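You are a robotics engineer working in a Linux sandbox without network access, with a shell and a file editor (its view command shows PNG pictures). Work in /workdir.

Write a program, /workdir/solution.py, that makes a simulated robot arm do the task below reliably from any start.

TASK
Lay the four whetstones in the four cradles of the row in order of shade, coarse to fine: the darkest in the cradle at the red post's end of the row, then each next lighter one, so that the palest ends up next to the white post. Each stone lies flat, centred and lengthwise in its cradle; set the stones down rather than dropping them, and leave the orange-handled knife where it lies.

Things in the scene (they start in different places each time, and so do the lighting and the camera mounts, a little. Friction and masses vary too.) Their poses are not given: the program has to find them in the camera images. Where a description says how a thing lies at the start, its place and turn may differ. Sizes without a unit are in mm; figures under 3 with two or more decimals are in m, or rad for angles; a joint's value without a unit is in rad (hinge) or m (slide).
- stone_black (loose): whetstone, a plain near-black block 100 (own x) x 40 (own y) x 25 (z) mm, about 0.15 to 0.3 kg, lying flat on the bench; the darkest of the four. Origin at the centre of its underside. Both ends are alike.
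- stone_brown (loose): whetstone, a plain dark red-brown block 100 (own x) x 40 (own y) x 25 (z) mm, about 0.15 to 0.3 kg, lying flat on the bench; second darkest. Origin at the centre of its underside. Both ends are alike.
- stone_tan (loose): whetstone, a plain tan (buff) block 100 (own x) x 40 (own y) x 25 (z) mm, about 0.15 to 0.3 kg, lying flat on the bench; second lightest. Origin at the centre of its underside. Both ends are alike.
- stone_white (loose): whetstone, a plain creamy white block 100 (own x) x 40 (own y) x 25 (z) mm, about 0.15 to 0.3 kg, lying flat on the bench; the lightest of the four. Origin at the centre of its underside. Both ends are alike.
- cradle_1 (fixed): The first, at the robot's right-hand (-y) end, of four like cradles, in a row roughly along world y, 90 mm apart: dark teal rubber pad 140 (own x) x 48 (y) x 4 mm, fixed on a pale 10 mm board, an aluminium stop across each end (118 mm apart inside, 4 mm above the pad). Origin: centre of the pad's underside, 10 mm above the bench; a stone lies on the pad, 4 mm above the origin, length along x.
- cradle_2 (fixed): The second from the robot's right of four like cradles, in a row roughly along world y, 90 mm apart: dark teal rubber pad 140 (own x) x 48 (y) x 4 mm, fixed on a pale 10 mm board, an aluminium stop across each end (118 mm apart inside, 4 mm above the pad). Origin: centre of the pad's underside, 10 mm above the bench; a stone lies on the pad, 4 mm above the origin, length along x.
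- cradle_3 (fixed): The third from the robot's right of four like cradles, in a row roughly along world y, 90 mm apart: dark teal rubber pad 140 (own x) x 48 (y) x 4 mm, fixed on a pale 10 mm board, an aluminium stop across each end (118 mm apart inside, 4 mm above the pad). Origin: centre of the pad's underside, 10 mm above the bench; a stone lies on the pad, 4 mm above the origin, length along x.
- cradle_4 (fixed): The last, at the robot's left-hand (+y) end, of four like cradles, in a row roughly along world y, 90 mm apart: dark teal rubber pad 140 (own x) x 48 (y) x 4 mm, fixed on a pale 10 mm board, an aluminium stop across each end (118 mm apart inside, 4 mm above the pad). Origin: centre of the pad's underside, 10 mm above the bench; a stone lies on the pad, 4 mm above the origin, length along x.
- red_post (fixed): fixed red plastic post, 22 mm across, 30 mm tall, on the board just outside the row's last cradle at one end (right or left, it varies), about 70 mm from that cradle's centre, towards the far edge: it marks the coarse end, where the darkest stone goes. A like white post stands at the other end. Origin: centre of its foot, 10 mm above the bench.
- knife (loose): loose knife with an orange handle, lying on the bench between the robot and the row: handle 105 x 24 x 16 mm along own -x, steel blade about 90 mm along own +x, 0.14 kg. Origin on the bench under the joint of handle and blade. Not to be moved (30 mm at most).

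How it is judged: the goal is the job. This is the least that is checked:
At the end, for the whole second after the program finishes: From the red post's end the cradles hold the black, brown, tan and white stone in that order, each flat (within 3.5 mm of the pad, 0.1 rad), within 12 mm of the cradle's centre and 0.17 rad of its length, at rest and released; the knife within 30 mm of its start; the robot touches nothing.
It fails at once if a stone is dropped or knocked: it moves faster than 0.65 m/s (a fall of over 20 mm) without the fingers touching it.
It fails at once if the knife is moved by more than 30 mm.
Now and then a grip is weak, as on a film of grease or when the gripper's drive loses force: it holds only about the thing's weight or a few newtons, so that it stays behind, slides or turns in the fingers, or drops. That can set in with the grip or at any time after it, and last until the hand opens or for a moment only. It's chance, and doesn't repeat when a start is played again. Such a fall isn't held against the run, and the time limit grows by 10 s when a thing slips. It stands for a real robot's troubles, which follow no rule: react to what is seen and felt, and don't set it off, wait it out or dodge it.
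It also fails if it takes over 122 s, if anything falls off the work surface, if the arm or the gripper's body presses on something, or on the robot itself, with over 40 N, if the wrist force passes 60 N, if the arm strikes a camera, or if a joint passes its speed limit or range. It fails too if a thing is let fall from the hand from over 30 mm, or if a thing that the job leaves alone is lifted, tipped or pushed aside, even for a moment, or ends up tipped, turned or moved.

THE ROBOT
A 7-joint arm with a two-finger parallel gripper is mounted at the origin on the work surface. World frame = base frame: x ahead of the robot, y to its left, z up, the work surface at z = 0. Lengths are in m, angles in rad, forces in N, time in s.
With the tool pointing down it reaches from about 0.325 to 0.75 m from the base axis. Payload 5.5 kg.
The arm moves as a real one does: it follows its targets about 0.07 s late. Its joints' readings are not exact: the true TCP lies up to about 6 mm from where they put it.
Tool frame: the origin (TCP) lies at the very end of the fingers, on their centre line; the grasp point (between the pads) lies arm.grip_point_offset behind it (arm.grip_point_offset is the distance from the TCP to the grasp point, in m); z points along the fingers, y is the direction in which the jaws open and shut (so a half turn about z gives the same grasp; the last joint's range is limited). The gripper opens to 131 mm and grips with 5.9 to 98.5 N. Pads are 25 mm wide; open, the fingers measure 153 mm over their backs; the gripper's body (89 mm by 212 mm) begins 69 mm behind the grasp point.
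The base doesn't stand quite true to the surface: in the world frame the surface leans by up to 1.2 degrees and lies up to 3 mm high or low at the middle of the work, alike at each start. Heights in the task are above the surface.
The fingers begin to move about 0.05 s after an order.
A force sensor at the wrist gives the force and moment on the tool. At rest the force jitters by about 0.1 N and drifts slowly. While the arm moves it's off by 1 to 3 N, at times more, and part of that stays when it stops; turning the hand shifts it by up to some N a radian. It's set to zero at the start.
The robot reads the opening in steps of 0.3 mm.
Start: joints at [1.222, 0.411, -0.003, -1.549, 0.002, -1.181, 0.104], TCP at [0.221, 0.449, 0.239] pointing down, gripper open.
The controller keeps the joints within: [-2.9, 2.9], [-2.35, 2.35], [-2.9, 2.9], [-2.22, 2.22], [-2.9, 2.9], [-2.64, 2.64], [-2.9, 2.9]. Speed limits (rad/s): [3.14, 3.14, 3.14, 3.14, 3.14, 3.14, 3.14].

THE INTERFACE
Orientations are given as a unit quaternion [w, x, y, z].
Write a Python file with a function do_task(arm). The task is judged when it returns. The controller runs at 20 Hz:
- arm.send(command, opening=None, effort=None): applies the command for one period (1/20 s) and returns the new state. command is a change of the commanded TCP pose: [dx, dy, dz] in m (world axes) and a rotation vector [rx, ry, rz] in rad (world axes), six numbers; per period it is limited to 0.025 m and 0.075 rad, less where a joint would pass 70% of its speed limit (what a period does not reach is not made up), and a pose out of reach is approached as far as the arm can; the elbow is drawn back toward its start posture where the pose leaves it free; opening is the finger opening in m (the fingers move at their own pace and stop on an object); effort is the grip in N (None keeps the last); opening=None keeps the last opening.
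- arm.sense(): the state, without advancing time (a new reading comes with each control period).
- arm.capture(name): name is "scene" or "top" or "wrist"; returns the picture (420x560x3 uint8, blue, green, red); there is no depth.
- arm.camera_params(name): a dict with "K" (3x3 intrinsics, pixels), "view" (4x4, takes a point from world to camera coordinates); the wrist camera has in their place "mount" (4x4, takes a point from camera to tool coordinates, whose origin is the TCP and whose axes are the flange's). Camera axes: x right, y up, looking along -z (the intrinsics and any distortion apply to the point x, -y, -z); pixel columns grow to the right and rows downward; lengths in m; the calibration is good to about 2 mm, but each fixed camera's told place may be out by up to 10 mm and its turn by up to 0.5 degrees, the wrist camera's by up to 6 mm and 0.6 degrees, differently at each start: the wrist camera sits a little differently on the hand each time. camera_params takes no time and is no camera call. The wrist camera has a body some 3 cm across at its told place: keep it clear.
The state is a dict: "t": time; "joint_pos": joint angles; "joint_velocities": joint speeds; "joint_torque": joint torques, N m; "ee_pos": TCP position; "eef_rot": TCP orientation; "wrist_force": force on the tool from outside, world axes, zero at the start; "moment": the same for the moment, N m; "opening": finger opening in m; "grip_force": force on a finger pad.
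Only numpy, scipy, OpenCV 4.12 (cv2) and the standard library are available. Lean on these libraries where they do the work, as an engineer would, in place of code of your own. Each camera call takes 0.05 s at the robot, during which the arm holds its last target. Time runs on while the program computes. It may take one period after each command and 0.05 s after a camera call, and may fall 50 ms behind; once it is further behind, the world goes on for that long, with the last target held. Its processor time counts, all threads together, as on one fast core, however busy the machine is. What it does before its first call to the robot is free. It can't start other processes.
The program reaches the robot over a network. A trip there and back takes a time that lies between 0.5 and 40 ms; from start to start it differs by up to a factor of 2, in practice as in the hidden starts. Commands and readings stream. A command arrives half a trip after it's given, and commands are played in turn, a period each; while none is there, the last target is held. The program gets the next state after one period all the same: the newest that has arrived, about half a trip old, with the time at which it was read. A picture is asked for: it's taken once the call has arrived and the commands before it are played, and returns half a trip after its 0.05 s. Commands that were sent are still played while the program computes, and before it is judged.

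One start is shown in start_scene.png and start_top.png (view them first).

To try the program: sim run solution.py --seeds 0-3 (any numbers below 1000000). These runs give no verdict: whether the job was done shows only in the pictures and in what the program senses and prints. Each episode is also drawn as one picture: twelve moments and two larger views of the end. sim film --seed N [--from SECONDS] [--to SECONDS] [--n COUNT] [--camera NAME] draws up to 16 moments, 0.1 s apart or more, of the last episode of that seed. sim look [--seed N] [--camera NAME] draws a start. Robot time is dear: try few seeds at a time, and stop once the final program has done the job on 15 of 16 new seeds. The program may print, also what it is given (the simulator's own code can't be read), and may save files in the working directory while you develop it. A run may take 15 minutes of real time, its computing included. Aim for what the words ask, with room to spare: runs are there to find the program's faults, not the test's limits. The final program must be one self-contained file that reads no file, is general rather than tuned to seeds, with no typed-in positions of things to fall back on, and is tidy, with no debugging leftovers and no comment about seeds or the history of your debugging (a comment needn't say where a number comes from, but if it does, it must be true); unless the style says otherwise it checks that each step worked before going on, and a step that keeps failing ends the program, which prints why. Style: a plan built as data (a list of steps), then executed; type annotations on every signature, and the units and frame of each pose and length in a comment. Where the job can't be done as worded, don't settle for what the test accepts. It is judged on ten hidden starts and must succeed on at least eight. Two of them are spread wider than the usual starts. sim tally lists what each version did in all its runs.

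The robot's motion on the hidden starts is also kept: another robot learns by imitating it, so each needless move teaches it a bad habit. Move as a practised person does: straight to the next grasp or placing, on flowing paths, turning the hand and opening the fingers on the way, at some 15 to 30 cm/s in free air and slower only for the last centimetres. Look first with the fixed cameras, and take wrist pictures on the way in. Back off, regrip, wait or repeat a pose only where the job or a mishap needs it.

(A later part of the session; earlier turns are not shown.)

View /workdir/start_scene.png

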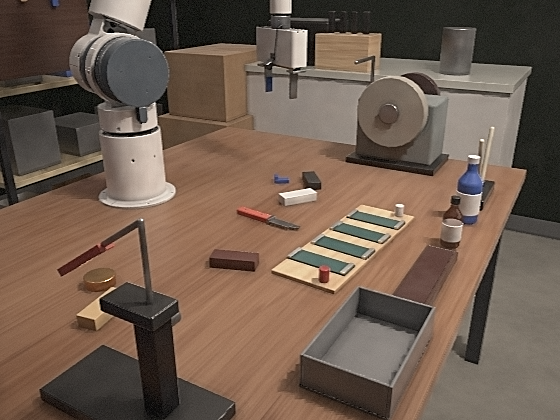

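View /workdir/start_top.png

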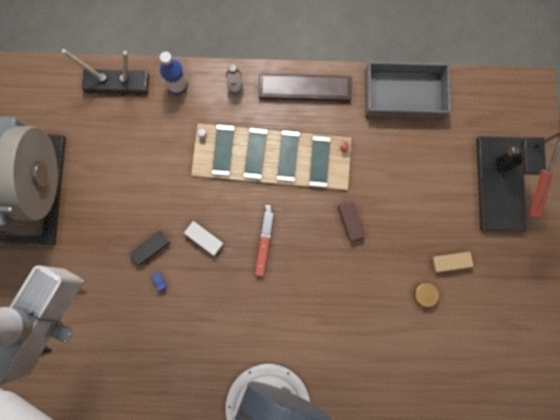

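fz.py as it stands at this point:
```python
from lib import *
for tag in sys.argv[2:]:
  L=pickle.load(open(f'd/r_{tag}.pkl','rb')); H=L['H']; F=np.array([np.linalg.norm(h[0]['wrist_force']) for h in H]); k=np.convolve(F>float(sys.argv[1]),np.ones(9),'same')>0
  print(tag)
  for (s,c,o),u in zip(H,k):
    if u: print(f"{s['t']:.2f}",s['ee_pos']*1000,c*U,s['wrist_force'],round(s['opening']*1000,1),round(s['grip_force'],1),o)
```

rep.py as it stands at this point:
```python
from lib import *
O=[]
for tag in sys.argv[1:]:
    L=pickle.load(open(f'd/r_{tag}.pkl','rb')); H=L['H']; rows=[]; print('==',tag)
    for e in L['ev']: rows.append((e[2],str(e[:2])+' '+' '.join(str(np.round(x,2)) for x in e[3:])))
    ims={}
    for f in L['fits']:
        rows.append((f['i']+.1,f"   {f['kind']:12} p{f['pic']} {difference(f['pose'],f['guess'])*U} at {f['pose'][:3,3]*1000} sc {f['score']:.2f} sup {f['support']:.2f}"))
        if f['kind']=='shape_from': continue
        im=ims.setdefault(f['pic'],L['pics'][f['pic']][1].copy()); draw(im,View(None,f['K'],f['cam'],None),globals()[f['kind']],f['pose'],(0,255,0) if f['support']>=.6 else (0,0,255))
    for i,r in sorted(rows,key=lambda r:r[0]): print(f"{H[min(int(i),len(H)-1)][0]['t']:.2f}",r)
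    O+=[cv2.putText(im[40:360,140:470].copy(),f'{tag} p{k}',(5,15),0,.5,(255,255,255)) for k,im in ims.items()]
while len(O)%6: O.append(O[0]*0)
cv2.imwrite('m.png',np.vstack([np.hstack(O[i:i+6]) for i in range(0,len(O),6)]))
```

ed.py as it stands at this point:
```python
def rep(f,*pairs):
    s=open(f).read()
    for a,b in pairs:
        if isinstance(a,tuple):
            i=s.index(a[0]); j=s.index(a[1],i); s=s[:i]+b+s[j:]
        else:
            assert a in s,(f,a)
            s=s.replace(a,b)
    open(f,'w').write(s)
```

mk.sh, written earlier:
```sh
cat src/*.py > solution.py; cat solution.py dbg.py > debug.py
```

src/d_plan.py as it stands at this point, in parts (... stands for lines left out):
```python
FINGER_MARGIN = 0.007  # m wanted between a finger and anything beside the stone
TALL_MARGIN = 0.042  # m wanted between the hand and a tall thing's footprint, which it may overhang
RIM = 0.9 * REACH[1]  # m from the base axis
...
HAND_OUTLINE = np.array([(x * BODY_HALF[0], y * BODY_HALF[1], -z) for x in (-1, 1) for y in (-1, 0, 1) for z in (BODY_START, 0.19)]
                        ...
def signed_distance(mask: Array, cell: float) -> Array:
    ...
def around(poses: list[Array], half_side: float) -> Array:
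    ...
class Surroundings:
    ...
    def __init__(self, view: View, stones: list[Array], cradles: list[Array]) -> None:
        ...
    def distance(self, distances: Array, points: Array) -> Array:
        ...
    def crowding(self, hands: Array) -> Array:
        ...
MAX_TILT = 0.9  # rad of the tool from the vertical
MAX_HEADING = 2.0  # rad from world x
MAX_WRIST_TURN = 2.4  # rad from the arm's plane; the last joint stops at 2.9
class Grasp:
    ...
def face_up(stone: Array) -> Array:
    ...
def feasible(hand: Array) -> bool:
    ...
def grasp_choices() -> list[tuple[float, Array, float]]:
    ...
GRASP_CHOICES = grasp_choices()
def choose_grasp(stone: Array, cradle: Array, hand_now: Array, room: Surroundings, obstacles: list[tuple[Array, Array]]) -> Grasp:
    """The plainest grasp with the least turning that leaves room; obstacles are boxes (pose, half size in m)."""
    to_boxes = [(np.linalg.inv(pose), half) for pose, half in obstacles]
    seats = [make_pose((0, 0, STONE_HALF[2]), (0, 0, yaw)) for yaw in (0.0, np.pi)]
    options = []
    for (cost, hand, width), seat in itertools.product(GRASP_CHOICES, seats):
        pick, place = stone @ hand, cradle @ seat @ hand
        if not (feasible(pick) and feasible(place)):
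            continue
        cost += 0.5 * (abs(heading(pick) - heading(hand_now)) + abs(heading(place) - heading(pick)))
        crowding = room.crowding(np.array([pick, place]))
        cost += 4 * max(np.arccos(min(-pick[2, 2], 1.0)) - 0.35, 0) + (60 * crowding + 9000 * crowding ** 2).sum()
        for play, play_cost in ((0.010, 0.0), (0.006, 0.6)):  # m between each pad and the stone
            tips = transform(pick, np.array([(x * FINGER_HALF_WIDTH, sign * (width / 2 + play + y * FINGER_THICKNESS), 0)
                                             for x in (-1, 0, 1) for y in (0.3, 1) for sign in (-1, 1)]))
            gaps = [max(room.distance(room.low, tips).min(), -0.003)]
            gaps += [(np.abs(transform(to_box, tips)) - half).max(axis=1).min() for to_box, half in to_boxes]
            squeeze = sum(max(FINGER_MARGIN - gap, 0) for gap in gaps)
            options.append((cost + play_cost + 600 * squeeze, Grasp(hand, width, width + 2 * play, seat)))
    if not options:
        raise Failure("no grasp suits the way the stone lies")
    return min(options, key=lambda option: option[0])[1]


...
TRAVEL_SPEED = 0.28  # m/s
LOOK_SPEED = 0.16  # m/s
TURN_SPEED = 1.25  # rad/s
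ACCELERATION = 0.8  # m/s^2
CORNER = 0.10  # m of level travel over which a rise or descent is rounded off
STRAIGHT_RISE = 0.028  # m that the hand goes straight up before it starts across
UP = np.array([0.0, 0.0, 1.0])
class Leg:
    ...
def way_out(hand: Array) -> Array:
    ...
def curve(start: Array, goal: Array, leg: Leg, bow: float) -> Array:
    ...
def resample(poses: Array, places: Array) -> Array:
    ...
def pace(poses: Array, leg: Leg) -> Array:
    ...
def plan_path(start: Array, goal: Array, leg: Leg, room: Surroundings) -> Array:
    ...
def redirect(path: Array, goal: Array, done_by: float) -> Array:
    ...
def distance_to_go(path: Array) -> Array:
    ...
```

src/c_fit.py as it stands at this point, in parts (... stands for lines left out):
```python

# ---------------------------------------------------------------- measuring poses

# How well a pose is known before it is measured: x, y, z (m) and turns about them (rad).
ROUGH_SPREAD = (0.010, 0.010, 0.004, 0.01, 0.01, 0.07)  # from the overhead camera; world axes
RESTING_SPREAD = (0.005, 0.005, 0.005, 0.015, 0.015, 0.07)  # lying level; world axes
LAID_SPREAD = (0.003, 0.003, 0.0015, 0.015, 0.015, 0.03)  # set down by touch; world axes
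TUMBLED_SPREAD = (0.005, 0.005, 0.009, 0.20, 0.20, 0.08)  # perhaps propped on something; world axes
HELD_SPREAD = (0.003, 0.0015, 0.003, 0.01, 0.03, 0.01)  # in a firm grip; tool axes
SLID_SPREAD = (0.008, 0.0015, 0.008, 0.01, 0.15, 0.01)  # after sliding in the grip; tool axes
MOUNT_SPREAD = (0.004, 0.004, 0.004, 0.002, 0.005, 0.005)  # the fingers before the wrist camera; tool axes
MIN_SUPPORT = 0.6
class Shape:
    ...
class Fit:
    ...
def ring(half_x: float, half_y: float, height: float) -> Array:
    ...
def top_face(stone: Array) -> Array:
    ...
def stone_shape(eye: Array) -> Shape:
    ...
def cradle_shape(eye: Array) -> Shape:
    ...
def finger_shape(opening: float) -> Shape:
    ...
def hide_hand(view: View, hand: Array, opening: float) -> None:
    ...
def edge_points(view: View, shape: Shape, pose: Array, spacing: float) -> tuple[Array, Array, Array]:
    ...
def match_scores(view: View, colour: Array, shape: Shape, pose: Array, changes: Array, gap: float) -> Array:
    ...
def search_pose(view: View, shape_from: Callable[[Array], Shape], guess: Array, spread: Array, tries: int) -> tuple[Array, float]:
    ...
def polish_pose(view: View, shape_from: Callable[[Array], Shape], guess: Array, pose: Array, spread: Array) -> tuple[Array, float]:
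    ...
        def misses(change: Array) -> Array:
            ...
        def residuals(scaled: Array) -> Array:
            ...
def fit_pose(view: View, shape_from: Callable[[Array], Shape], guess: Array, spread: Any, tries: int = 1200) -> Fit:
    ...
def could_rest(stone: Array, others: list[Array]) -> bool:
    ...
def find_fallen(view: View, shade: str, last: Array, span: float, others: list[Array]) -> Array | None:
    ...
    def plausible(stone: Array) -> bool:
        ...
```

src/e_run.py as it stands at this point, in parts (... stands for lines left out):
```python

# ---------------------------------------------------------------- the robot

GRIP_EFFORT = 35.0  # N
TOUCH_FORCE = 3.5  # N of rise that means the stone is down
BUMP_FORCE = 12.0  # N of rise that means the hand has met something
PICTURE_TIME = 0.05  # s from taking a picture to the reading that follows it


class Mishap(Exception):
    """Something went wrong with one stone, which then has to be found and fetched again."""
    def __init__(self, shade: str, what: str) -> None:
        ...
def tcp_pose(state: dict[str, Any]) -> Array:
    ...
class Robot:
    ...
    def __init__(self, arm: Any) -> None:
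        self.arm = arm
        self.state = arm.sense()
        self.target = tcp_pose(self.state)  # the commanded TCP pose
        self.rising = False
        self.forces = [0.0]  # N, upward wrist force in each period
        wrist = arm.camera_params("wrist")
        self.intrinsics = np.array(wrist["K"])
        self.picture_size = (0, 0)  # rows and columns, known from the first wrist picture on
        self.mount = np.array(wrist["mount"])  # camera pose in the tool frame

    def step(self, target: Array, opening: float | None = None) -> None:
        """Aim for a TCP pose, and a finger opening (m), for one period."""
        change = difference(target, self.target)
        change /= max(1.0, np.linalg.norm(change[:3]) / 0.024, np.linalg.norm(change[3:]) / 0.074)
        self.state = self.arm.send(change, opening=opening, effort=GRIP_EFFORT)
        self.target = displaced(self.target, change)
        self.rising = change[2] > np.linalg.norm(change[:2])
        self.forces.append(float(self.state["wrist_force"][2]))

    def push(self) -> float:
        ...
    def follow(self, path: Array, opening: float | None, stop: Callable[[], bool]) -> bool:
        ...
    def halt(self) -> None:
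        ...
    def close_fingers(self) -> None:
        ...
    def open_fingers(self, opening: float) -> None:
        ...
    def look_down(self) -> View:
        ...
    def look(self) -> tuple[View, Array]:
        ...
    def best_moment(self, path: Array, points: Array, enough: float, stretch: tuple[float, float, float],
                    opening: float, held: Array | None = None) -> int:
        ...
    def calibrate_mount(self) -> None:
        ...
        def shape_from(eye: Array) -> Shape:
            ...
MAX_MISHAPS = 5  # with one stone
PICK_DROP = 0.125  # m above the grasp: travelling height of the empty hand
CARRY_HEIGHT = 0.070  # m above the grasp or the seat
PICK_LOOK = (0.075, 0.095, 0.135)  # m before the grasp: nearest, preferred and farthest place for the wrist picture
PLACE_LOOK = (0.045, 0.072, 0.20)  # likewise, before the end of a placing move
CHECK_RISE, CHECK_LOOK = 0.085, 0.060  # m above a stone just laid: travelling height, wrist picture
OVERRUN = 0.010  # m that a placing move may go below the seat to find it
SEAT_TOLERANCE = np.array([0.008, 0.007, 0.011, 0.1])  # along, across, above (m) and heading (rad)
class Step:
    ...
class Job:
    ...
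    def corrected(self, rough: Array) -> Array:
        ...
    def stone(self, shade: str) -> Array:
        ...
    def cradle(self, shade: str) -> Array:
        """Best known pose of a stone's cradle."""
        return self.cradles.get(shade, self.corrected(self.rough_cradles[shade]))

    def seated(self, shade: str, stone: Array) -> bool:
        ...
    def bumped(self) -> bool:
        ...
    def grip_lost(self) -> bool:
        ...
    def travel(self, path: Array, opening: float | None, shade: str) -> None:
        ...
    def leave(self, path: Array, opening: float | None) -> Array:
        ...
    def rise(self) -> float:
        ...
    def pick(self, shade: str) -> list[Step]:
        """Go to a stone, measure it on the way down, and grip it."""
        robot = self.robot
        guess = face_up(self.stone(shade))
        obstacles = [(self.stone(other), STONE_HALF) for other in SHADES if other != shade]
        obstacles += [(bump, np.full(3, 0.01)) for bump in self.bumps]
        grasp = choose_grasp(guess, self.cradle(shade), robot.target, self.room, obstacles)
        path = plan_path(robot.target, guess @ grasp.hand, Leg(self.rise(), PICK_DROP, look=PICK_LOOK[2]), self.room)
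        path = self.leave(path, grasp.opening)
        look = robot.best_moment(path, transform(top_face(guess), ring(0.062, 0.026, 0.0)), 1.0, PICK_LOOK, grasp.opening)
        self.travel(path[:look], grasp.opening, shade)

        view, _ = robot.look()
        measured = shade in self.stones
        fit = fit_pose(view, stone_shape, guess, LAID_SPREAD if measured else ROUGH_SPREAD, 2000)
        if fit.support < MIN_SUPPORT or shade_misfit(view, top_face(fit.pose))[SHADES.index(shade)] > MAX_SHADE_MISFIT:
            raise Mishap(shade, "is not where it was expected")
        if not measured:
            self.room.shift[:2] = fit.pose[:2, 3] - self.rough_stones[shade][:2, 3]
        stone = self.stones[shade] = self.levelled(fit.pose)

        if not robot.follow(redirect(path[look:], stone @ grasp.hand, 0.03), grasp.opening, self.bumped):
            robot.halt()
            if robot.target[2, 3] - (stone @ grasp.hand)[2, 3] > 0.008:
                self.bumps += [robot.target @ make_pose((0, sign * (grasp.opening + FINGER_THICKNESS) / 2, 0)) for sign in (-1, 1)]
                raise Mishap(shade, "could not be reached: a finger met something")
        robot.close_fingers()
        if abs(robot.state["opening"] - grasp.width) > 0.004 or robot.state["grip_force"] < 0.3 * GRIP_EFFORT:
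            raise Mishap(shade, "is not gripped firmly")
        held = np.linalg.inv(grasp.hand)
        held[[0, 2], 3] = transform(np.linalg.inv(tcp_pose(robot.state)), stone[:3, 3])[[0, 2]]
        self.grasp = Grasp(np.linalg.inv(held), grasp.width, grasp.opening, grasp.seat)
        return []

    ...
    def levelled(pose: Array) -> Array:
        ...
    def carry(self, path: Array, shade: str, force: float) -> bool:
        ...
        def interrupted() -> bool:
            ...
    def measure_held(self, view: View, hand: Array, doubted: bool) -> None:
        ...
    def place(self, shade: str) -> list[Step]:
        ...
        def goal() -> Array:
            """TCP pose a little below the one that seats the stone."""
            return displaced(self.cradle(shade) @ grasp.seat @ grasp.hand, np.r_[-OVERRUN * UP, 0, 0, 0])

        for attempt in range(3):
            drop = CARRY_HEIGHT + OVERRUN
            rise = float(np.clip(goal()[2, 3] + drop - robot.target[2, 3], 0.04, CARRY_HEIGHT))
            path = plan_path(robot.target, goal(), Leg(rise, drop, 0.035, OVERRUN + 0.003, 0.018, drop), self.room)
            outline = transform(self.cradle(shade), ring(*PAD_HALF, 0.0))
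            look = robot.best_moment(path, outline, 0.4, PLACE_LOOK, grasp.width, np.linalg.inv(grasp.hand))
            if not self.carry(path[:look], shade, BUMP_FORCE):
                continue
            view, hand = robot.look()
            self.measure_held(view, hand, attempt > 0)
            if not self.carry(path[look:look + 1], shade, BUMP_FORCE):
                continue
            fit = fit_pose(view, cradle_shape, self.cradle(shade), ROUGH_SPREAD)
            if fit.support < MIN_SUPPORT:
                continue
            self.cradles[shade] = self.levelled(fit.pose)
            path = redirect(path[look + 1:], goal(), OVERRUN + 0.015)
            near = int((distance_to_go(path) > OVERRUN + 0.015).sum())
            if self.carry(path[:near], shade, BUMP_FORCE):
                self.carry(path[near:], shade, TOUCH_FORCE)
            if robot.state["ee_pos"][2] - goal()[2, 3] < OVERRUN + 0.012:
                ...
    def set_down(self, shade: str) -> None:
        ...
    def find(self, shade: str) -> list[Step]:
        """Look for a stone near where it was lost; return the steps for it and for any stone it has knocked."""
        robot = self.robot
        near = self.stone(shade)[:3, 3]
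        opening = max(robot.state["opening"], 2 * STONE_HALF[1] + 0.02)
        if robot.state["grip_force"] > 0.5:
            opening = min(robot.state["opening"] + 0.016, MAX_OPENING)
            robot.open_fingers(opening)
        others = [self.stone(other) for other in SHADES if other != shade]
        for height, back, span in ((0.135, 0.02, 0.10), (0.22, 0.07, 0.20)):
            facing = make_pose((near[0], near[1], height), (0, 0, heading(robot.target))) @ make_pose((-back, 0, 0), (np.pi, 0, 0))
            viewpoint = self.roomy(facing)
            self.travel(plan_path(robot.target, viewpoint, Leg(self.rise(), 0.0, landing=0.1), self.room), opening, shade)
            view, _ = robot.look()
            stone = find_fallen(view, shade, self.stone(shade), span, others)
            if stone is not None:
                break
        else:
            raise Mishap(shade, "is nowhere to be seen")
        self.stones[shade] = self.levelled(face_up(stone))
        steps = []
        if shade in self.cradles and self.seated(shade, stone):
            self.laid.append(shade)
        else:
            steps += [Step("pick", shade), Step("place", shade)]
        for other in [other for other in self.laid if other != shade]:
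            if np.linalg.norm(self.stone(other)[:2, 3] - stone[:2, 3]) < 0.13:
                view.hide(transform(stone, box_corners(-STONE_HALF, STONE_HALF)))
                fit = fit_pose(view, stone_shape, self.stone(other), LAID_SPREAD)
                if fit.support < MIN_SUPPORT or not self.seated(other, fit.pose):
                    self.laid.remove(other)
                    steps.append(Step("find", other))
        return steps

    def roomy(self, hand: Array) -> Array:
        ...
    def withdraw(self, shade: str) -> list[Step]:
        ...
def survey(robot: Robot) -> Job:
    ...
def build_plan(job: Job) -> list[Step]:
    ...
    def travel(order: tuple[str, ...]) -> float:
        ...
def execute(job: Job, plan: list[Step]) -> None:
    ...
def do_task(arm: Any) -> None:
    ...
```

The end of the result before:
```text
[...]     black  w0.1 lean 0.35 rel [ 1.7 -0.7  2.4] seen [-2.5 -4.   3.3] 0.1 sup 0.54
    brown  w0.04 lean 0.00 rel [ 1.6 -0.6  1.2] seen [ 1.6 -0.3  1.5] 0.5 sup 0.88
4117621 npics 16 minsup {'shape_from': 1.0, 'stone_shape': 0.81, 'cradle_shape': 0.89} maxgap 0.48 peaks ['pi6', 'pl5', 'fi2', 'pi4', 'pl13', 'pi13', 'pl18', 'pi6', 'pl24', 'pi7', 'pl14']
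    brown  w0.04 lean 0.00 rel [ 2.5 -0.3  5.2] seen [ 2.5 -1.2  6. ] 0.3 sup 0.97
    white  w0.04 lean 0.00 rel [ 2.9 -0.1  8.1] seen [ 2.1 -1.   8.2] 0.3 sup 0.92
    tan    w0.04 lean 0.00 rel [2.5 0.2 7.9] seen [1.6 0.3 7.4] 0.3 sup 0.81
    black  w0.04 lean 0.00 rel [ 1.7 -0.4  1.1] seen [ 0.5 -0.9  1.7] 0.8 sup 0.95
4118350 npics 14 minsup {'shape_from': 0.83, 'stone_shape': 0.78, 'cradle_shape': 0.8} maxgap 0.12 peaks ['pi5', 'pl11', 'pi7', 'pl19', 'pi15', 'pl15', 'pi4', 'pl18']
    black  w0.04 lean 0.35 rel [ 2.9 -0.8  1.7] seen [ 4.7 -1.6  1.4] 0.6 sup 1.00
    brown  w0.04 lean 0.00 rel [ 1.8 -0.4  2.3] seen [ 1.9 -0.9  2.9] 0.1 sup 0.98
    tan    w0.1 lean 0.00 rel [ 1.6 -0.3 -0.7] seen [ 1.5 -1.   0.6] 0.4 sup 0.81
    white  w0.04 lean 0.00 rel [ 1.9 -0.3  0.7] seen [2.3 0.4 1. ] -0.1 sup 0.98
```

```bash
cd /workdir; python3 fz.py 22 4103599 | head -30; python3 rep.py 4103598 | tail -22;  python3 rep.py 4103599 4103596 | grep -v ' p1[12] '
```

View /workdir/m.png

```text
4103599
9.58 [490.  162.2  13.1] [ 0.   0.  -1.8  0.   0.  -0. ] [-0.2 -0.1 -0.2] 60.1 0.0 0.06
9.63 [489.8 162.   10.4] [0. 0. 0. 0. 0. 0.] [-0.2 -0.7 -0.2] 60.1 0.0 0.0
9.68 [489.3 161.8   8.7] [0. 0. 0. 0. 0. 0.] [ 0.2  0.3 -0.8] 57.2 0.0 0.0
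9.73 [489.  161.5   8.2] [0. 0. 0. 0. 0. 0.] [-0.1 -0.4  0.7] 49.0 0.0 0.0
9.78 [489.  161.3   7.6] [0. 0. 0. 0. 0. 0.] [-1.2  5.4 29.7] 39.9 35.2 0.0
9.83 [489.1 161.3   7.6] [0. 0. 2. 0. 0. 0.] [-2.3  2.8 19.9] 39.9 35.0 None
9.88 [489.1 161.3   7.6] [0.  0.  3.8 0.  0.  0. ] [-1.2  2.2 12. ] 39.9 35.0 None
9.93 [488.4 160.9   8. ] [0.  0.  5.8 0.  0.  0. ] [ 0.3 -0.6 -3.8] 39.9 34.9 None
9.98 [486.9 160.3  11.2] [-0.   0.   7.7  0.   0.   0. ] [-1.  -0.9 -4.4] 39.9 34.9 None
5.45    stone_shape  p4 [-0.6  0.3  0.5 -0.3  0.2  0.4] at [551.9 211.1  28.3] sc 0.65 sup 0.86
6.52    stone_shape  p5 [-0.1 -0.2  0.7  0.1  0.   0.5] at [402.6 205.3  13.3] sc 0.79 sup 0.98
7.42 ('place', 'white') 
9.18    stone_shape  p6 [-1.   0.   1.5  0.  -1.5  0.2] at [ 0.4  0.  -3.8] sc 0.60 sup 0.96
9.23    cradle_shape p6 [ 2.9  1.3 -4.5  0.   0.1  0.2] at [582.4 -56.6   9.5] sc 0.73 sup 0.95
10.08 ('rel', 'white') [ 2.8 -0.4  6.7 -0.1 -0.2 -0. ] 0.04 0.0
10.08 ('pick', 'tan') 
10.60    stone_shape  p7 [ 1.  -0.4  3.2 -0.3  0.5  0. ] at [586.1 -57.3  31.9] sc 0.70 sup 0.84
12.12    stone_shape  p8 [ 7.7  7.5  6.8 -0.   0.2  1.2] at [ 370.5 -332.1   19.3] sc 0.71 sup 1.00
13.02 ('place', 'tan') 
15.03    stone_shape  p9 [ 0.5 -0.2 -1.2  0.   0.3  0.1] at [-0.8 -0.2 -7. ] sc 0.55 sup 0.87
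15.08    cradle_shape p9 [-6.  -2.5 -3.3  0.   0.1  0. ] at [570.6  32.7  10.7] sc 0.74 sup 1.00
15.93 ('rel', 'tan') [ 1.9 -0.   4.1 -0.1 -0.1 -0. ] 0.04 0.0
15.93 ('pick', 'brown') 
16.45    stone_shape  p10 [-0.3 -0.5  3.3 -0.2  0.7  0. ] at [572.2  32.1  30.6] sc 0.69 sup 0.87
17.56    stone_shape  p11 [-4.3 -2.1  4.1 -0.  -0.1  0.6] at [ 519.8 -222.7   16.6] sc 0.41 sup 0.94
18.51 ('place', 'brown') 
20.27    stone_shape  p12 [ 0.8 -0.2 -1.  -0.  -1.5  0.2] at [-0.2 -0.2 -6.2] sc 0.46 sup 0.94
20.32    cradle_shape p12 [-3.2 -2.  -2.   0.   0.1  0.1] at [564.6 125.2  12. ] sc 0.74 sup 0.92
21.38 ('rel', 'brown') [ 2.  -0.1  1.4 -0.1 -0.1 -0. ] 0.04 0.0
21.38 ('withdraw', '') 
21.88    stone_shape  p13 [-0.7 -0.3  1.1 -0.1 -0.4 -0.1] at [566.  124.8  27. ] sc 0.66 sup 0.97
== 4103599
0.45 ('pick', 'brown') 
0.45    shape_from   p1 [-2.4 -0.7 -1.8 -0.   0.   0.1] at [-2.4 -0.7 -1.8] sc 0.78 sup 1.00
1.87    stone_shape  p2 [ 6.4  2.6 -2.6  0.1 -0.   0.6] at [473.8 465.    9.9] sc 0.41 sup 0.77
2.77 ('place', 'brown') 
5.08    stone_shape  p3 [ 1.2 -1.2 -0.1  0.2 -1.1 -0. ] at [ 0.8 -1.2 -1.2] sc 0.62 sup 0.99
5.13    cradle_shape p3 [ 2.  -0.2 -0.  -0.  -0.  -0.1] at [652.   23.   13.9] sc 0.61 sup 0.07
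5.65    stone_shape  p4 [-0.  -0.2  0.2  0.2 -1.  -0.1] at [ 0.7 -1.4 -1. ] sc 0.64 sup 0.99
5.65    stone_shape  p4 [-0.  -0.2 -2.9  0.1 -1.1 -0.1] at [ 0.8 -1.4 -1.1] sc 0.59 sup 0.99
5.65    stone_shape  p4 [-4.9 -0.4  1.5  0.1  1.2 -0.2] at [-4.1 -1.6  3.3] sc 0.60 sup 0.98
5.65    stone_shape  p4 [ -0.   -0.2  -2.8   0.1 -18.2  -0.1] at [ 0.8 -1.4 -1.1] sc 0.63 sup 0.99
5.65    stone_shape  p4 [-4.   0.  -7.   0.1  2.3 -0.2] at [-3.2 -1.2 -5.3] sc 0.57 sup 0.61
5.65    stone_shape  p4 [-3.7  0.3 -3.5  0.1  9.6 -0.2] at [-2.9 -0.9 -1.8] sc 0.38 sup 0.70
5.70    cradle_shape p4 [ 1.4 -2.5 -1.7 -0.   0.  -0.5] at [651.4  20.7  12.3] sc 0.60 sup 1.00
6.75 ('rel', 'brown') [ 1.6 -0.8  5.2  0.1 -0.1 -0.2] 0.1 0.17
6.75 ('pick', 'white') 
7.27    stone_shape  p5 [-0.  -0.5 -1.4  0.3  0.   0.4] at [653.1  19.3  28.6] sc 0.58 sup 0.87
8.98    stone_shape  p6 [ 1.  -3.8  0.7 -0.1  0.   1. ] at [487.8 162.   13.3] sc 0.74 sup 0.98
9.83 ('place', 'white') 
11.55    stone_shape  p7 [-0.7  0.3  2.9  0.  -0.5  0.2] at [-2.1  0.3 -2.8] sc 0.37 sup 0.89
11.60    cradle_shape p7 [ 0.   1.4  2.8 -0.  -0.   0.8] at [ 628.5 -157.9   16.8] sc 0.64 sup 1.00
12.80 ('rel', 'white') [ 1.5 -0.3 -0.7 -0.1 -0.1 -0. ] 0.04 0.0
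12.80 ('pick', 'tan') 
13.32    stone_shape  p8 [ 0.6  0.4  1.1 -0.2  0.3 -0. ] at [ 630.6 -157.8   29.7] sc 0.54 sup 0.89
14.28    stone_shape  p9 [ 0.8  2.6  6.7 -0.1  0.1 -0.6] at [ 486.3 -312.9   19.2] sc 0.57 sup 0.96
15.23 ('place', 'tan') 
16.80    stone_shape  p10 [-0.  -0.8 -2.  -0.   0.  -0.1] at [ 0.3 -0.8 -7.5] sc 0.33 sup 0.94
16.85    cradle_shape p10 [-1.  -2.2 -0.  -0.   0.   0.7] at [640.6 -69.2  14. ] sc 0.66 sup 1.00
17.75 ('rel', 'tan') [ 2.2 -0.4  4.1 -0.1 -0.1 -0. ] 0.04 0.0
17.75 ('pick', 'black') 
20.43 ('place', 'black') 
22.40    stone_shape  p13 [ 1.7 -0.5 -3.4 -0.  -0.5  0. ] at [ 0.2 -0.5 -8.2] sc 0.50 sup 0.99
22.45    cradle_shape p13 [ 0.2  1.1 -1.   0.   0.   0.4] at [656.3 105.   13. ] sc 0.69 sup 1.00
23.55 ('rel', 'black') [ 1.6 -0.   0.4 -0.1 -0.1 -0. ] 0.04 0.0
23.55 ('withdraw', '') 
24.06    stone_shape  p14 [ 0.5 -0.3 -0.7  0.   0.1  0.4] at [658.4 104.7  25.3] sc 0.43 sup 0.90
== 4103596
0.47 ('pick', 'tan') 
0.47    shape_from   p1 [-1.9  1.3  3.  -0.   0.   0.1] at [-1.9  1.3  3. ] sc 0.80 sup 0.97
2.12    stone_shape  p2 [ 7.6  8.6 -2.6  0.   0.   0.5] at [534.5 394.1   9.9] sc 0.72 sup 1.00
3.02 ('place', 'tan') 
4.79    stone_shape  p3 [-0.6 -0.3  0.8 -0.  -0.1  0.2] at [-1.8 -0.3 -5.1] sc 0.51 sup 0.88
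4.84    cradle_shape p3 [ 1.7 -2.2 -3.6  0.   0.  -0. ] at [589.4  31.   10.4] sc 0.72 sup 1.00
5.69 ('rel', 'tan') [ 1.8  0.2  5.2 -0.1 -0.1  0.1] 0.04 0.0
5.69 ('pick', 'white') 
6.20    stone_shape  p4 [-0.7 -0.1  1.6 -0.1  0.3 -0.1] at [590.5  31.   29.6] sc 0.69 sup 1.00
7.72    stone_shape  p5 [ 3.2  1.   5.2 -0.2  0.   0.4] at [ 409.5 -229.3   17.7] sc 0.75 sup 1.00
8.57 ('place', 'white') 
10.28    stone_shape  p6 [ 0.6 -0.8 -3.1 -0.1 -0.7 -0.1] at [ 0.6 -0.8 -8.6] sc 0.61 sup 0.99
10.32    cradle_shape p6 [-0.6  0.3  0.7 -0.   0.   0.6] at [581.2 -58.7  14.6] sc 0.74 sup 0.98
11.22 ('rel', 'white') [ 2.2 -0.8  4.1 -0.1 -0.1 -0. ] 0.04 0.0
11.22 ('pick', 'black') 
11.74    stone_shape  p7 [ 0.  -1.9  0.7 -0.2  0.  -0.1] at [583.4 -61.3  32. ] sc 0.68 sup 0.99
13.55    stone_shape  p8 [ 3.3  1.7  8.8 -0.   0.1 -0.4] at [ 470.  -489.9   21.3] sc 0.51 sup 1.00
14.45 ('place', 'black') 
17.57    stone_shape  p9 [ 1.4 -0.3 -2.7 -0.1 -0.4  0.3] at [ 0.6 -0.3 -2.4] sc 0.67 sup 1.00
17.62    cradle_shape p9 [0. 0. 0. 0. 0. 0.] at [602.4 212.7  14. ] sc 0.29 sup 0.00
18.07    stone_shape  p10 [ 0.5  0.  -0.7 -0.1 -0.3  0.3] at [ 1.1 -0.2 -3.1] sc 0.68 sup 0.98
18.07    stone_shape  p10 [-0.  -0.  -3.8 -0.1 -3.   0.2] at [ 0.6 -0.3 -3.2] sc 0.67 sup 0.98
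18.07    stone_shape  p10 [-0.6  0.1 -6.7 -0.1  4.3  0.2] at [ 0.  -0.2 -6.1] sc 0.68 sup 0.97
18.07    stone_shape  p10 [  3.    0.6  -6.3  -0.  -10.3   0.3] at [ 3.6  0.4 -5.7] sc 0.67 sup 0.99
18.07    stone_shape  p10 [  0.    0.  -10.7  -0.1  15.2   0.2] at [  0.6  -0.3 -10.1] sc 0.67 sup 0.76
18.07    stone_shape  p10 [  4.8   0.5  -8.8  -0.  -23.5   0.3] at [ 5.4  0.3 -8.2] sc 0.59 sup 0.67
18.12    cradle_shape p10 [ 2.3 -3.3 -0.1  0.   0.  -0.2] at [604.6 209.3  13.9] sc 0.49 sup 0.20
20.02 ('rel', 'black') [ 1.7 -0.7  2.4 -0.1 -0.  -0.1] 0.1 0.35
20.02 ('pick', 'brown') 
20.53 ('find', 'black') 
21.52 ('pick', 'brown') 
21.52    stone_shape  p13 [ 0.3  5.5  6.9  0.6 -0.1  2.4] at [601.7 202.7  40.9] sc 0.45 sup 0.71
21.52    stone_shape  p13 [ -2.3   8.5   0.3 -10.5  -5.4   0.6] at [599.2 205.7  34.3] sc 0.66 sup 0.85
21.52    stone_shape  p13 [-2.7  0.4 -2.7 -1.   0.1  2.5] at [597.9 209.9  23.8] sc 0.65 sup 0.97
21.52    stone_shape  p13 [ -2.   -3.3   5.8 -10.4  -5.6   0.6] at [598.6 206.2  32.3] sc 0.66 sup 0.87
21.52    stone_shape  p13 [-0.7 -2.3  8.7 -0.9  0.1  2.5] at [597.4 210.7  21.2] sc 0.64 sup 0.97
21.52    stone_shape  p13 [-0.4 -3.  10.4 -3.2 -0.7  2.2] at [597.8 209.9  22.9] sc 0.63 sup 0.97
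21.52    stone_shape  p13 [-3.   0.5 -1.  -1.5  0.2  2.7] at [595.5 198.2  40.5] sc 0.42 sup 0.59
21.52    stone_shape  p13 [  2.1   1.1  -9.   -4.4 -11.7   0.3] at [600.6 198.8  32.5] sc 0.53 sup 0.63
21.52    stone_shape  p13 [-2.3  1.5 -1.2 -1.4  0.2  3.2] at [596.2 199.2  32.8] sc 0.41 sup 0.59
21.52    stone_shape  p13 [  2.2   1.2  -2.2  -4.3 -11.3   0.4] at [600.7 198.9  31.8] sc 0.54 sup 0.62
21.52    stone_shape  p13 [-0.4  0.8 -1.3 -0.9 -0.  -0.2] at [598.4 209.1  26.7] sc 0.48 sup 0.95
22.73    stone_shape  p14 [-4.8 -5.5  1.8 -0.1 -0.1  1.3] at [427.5  76.9  14.3] sc 0.42 sup 0.90
23.68 ('place', 'brown') 
24.80    stone_shape  p15 [ 0.1 -0.3 -0.6  0.  -0.7  0.1] at [-0.6 -0.3 -5.6] sc 0.45 sup 1.00
24.85    cradle_shape p15 [ 0.7  3.4 -0.5 -0.   0.   0.1] at [594.6 117.3  13.5] sc 0.72 sup 1.00
25.95 ('rel', 'brown') [ 1.6 -0.6  1.2 -0.1 -0.1 -0. ] 0.04 0.0
25.95 ('withdraw', '') 
26.46    stone_shape  p16 [-0.   0.2  0.2 -0.1  0.3  0.6] at [596.1 116.8  27.4] sc 0.55 sup 0.88
```

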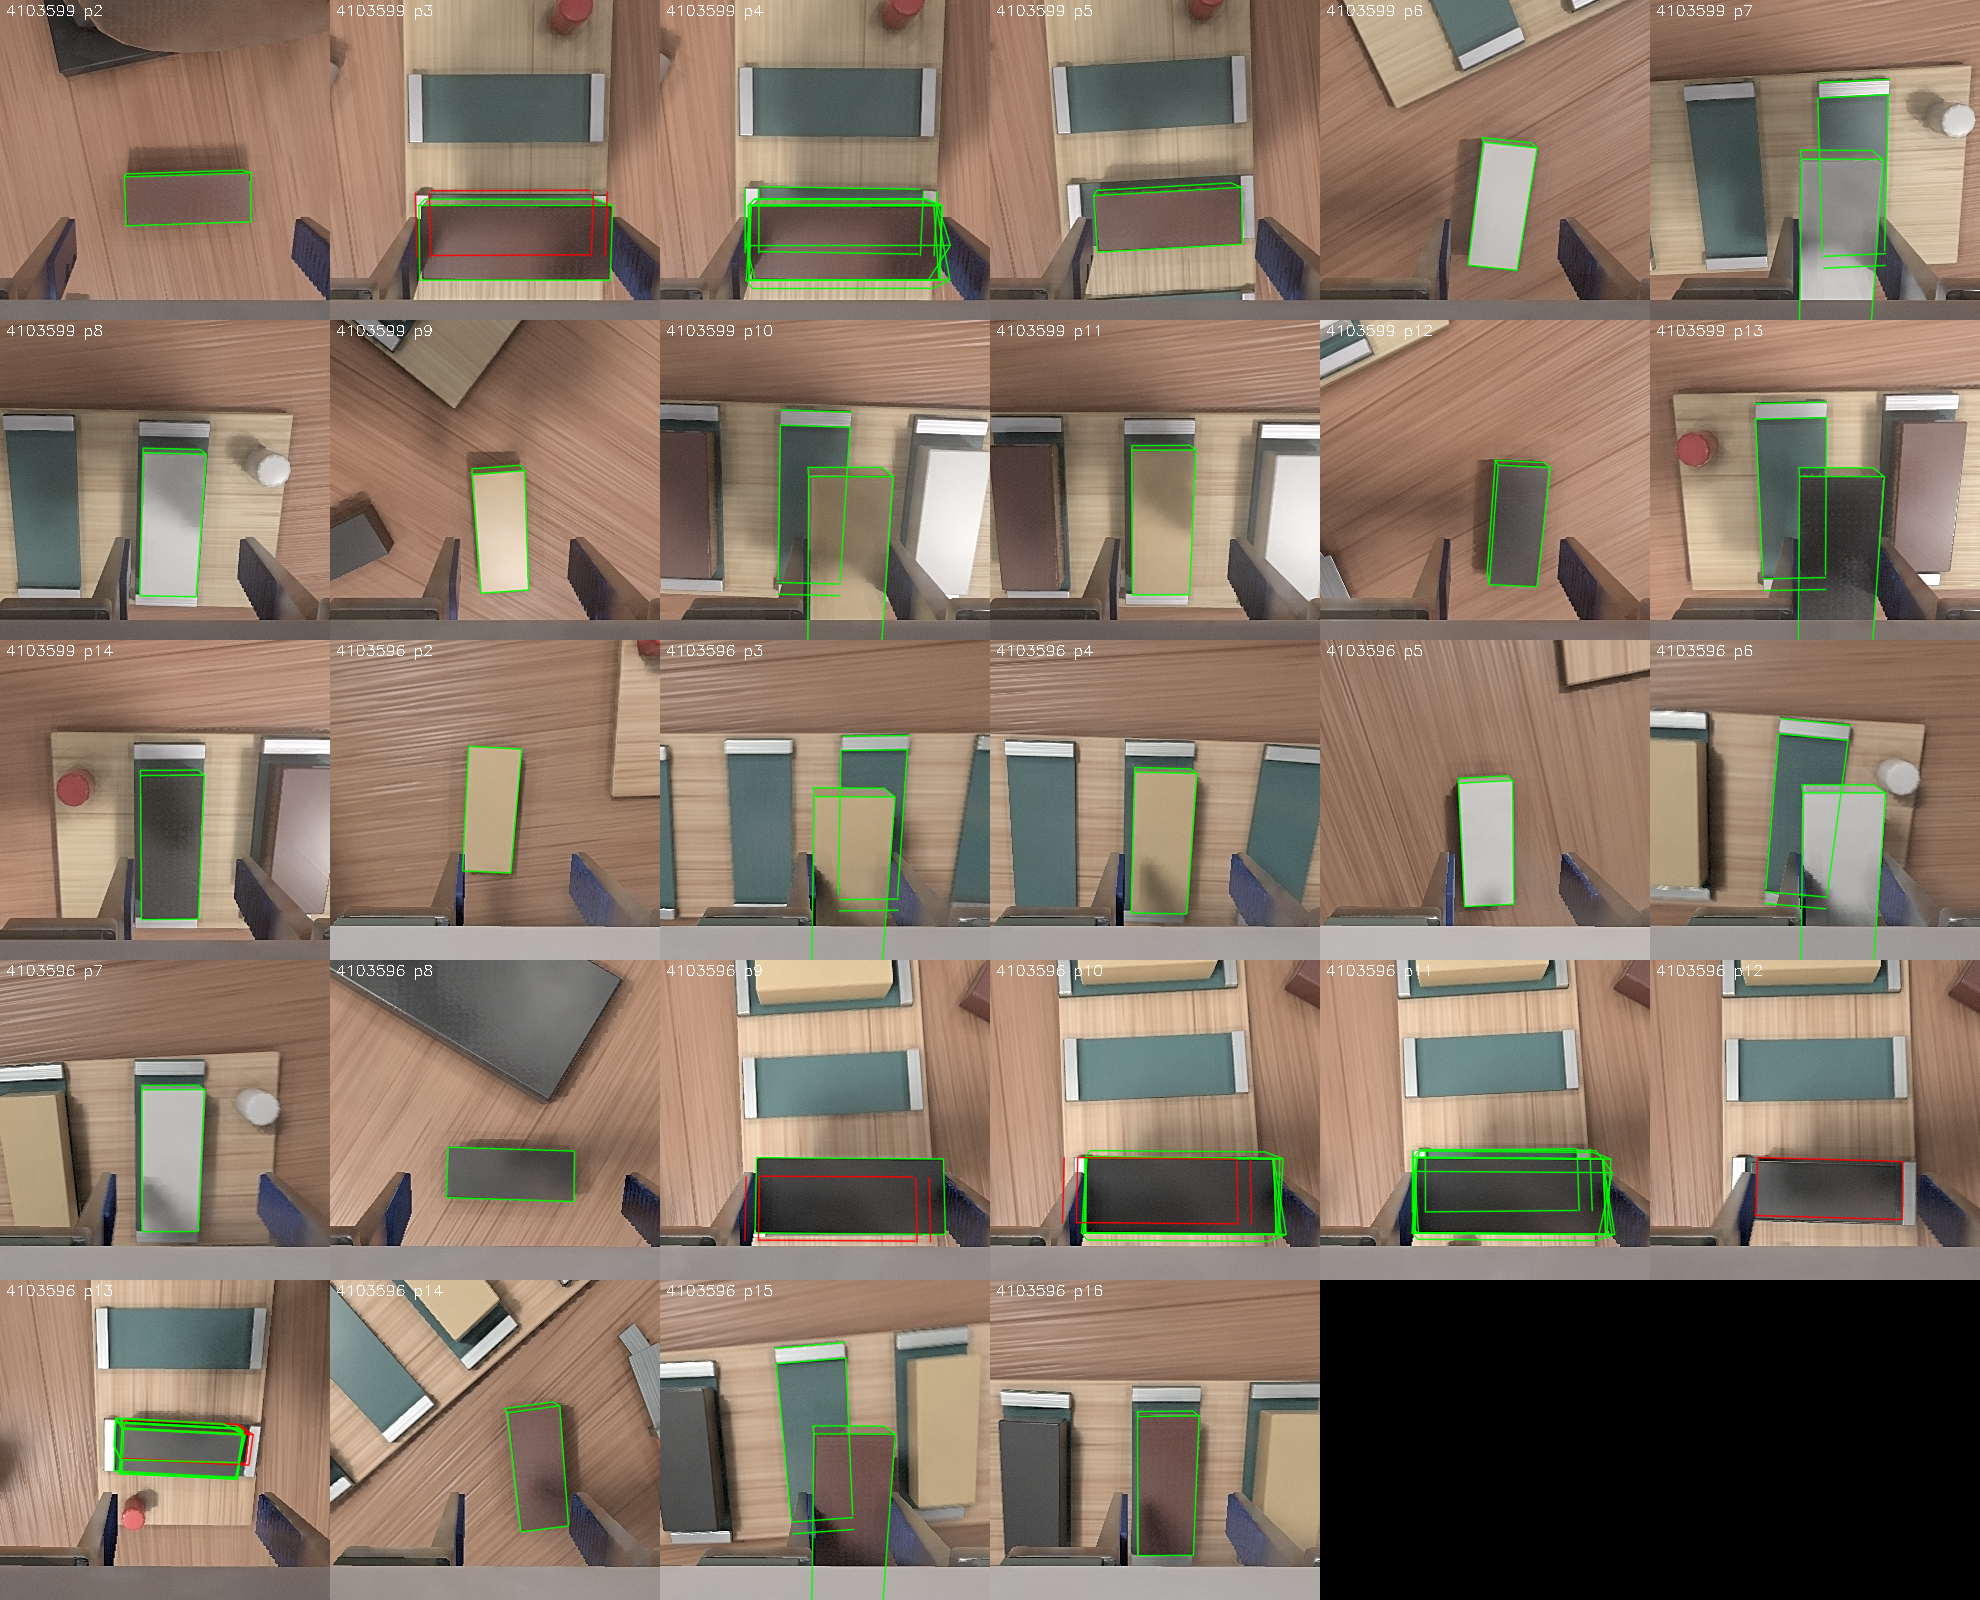

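```bash
cd /workdir; python3 - <<'E'
from ed import rep
rep('src/d_plan.py',
("        crowding = room.crowding(np.array([pick, place]))\n","""        if width > 2 * STONE_HALF[1]:  # a stone held by its ends hides the cradle unless the camera leads the way
            way = place[:2, 3] - pick[:2, 3]
            cost += 1.5 * (1 - place[:2, 0] @ way / max(np.linalg.norm(way), 0.1))
        crowding = room.crowding(np.array([pick, place]))
"""))
rep('src/c_fit.py',("RESTING_SPREAD = (","CRADLE_SPREAD = (0.008, 0.008, 0.0025, 0.01, 0.01, 0.04)  # world axes\nRESTING_SPREAD = ("))
rep('src/e_run.py',
('''        return self.cradles.get(shade, self.corrected(self.rough_cradles[shade]))
''','''        if shade in self.cradles:
            return self.cradles[shade]
        if not self.cradles:
            return self.corrected(self.rough_cradles[shade])
        shifts = [pose[:2, 3] - self.rough_cradles[other][:2, 3] for other, pose in self.cradles.items()]
        return displaced(self.rough_cradles[shade], np.r_[np.mean(shifts, axis=0), 0, 0, 0, 0])
'''),
('''self.cradle(shade), ROUGH_SPREAD)
            if fit.support < MIN_SUPPORT:
                continue
            self.cradles[shade] = self.levelled(fit.pose)
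''','''self.cradle(shade), CRADLE_SPREAD)
            if fit.support >= MIN_SUPPORT:
                self.cradles[shade] = self.levelled(fit.pose)
            elif not self.cradles:  # else the cradles already measured fix the row
                continue
'''),
("OVERRUN + 0.003, 0.018","OVERRUN + 0.006, 0.02"),
("< OVERRUN + 0.012","< OVERRUN + 0.014"),
("        if shade in self.cradles and self.seated","        if self.cradles and self.seated"),
('''        if robot.state["grip_force"] > 0.5:
''','''        if robot.shut and robot.state["opening"] > 2 * STONE_HALF[2] - 0.003 and robot.state["grip_force"] > 0:
'''),
("        self.rising = False\n","        self.rising = False  # whether the last command was mainly upward\n        self.shut = False  # whether the fingers were last told to grip\n"),
("        self.rising = change[2]","        self.shut = self.shut if opening is None else opening == 0\n        self.rising = change[2]"),
('''        robot.close_fingers()
        if abs(''','''        robot.close_fingers()
        if robot.state["grip_force"] < FIRM_GRIP:
            robot.open_fingers(grasp.opening)
            robot.close_fingers()
        if abs('''),
("< 0.3 * GRIP_EFFORT","< FIRM_GRIP"),
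("TOUCH_FORCE =","FIRM_GRIP = 10.0  # N on a pad, at least\nTOUCH_FORCE ="),
)
E
cat > odd.py <<'E'

_done=set(); _SC=SCEN
_pl=Job.place; _cg=choose_grasp; _pk=Job.pick
_ALL=list(GRASP_CHOICES)
def _pick(self,shade):
    global GRASP_CHOICES
    GRASP_CHOICES=_ALL
    if shade not in _done and _SC[len(_done)]=='side': GRASP_CHOICES=[c for c in _ALL if c[2]>.05 and -c[1][2,2]<.75]
    return _pk(self,shade)
def _place(self,shade):
    if shade in _done: return _pl(self,shade)
    k=_SC[len(_done)]; _done.add(shade); r=self.robot; g=self.grasp; C=self.cradle(shade)
    if k=='side':
        S=self.stone(shade); T=min([displaced(S@make_pose(turn=(a,0,0)),np.r_[0,0,.0075,0,0,0]) for a in (-np.pi/2,np.pi/2)],key=lambda T:(T@g.hand)[2,2]); h=.012
    else:
        s=-np.sign(C[1,3]-np.mean([c[1,3] for c in self.rough_cradles.values()]))
        T=C@make_pose(*{'edge':((-.085,.02,0),(0,0,.3)),'diag':((0,.04*s,0),(0,0,.5)),'stop':((.016,.002,0),(0,0,0)),'roll':((-.083,0,0),(0,0,1.4))}[k])@g.seat; h=.035
    self.carry(plan_path(r.target,displaced(T@g.hand,np.r_[0,0,h,0,0,0]),Leg(.07,.04),self.room),shade,12); self.set_down(shade)
    self.stones[shade]=displaced(tcp_pose(r.state)@np.linalg.inv(g.hand),np.r_[.015,.015,.05,0,0,0]); r.open_fingers(g.width+.028)
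    for _ in range(5): r.step(r.target)
    raise Mishap(shade,'was put down: '+k)
Job.place=_place; Job.pick=_pick
E
sh mk.sh; (cat debug.py; sed "s/SCEN/['side','edge','diag','stop']/" odd.py) > odd1.py;  (cat debug.py; sed "s/SCEN/['diag','roll','side','diag']/" odd.py) > odd2.py; (sim run odd1.py --seeds 5; sim run odd2.py --seeds 7) | tee out.txt
```

```text
seed 5: ran (49.35 s, 1.77 s of it while the program computed)
  peaks (forces smoothed over 0.04 s; joint_speed as a share of its limit): {'wrist_N': 26.09, 'joint_speed': 0.72}
  printed:
    log 4194894
    6.8 s: the white stone was put down: side
    20.4 s: the tan stone was put down: edge
    32.0 s: the black stone was put down: diag
    43.0 s: the brown stone was put down: stop
    All four stones were seen to lie in their cradles.
seed 5 drawn, picture: /workdir/pics/film_25_5.png
1 run
seed 7: stopped at 30.17 s: the force at the wrist passed 60 N (30.17 s, 1.75 s of it while the program computed)
  peaks (forces smoothed over 0.04 s; joint_speed as a share of its limit): {'wrist_N': 61.58, 'joint_speed': 0.72}
  printed:
    log 4231128
    7.7 s: the white stone was put down: diag
    19.9 s: the brown stone was put down: roll
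    21.6 s: the brown stone is not where it was expected
    26.6 s: the brown stone is not gripped firmly
    30.1 s: the brown stone could not be reached: a finger met something
seed 7 drawn, picture: /workdir/pics/film_26_7.png
1 run
```

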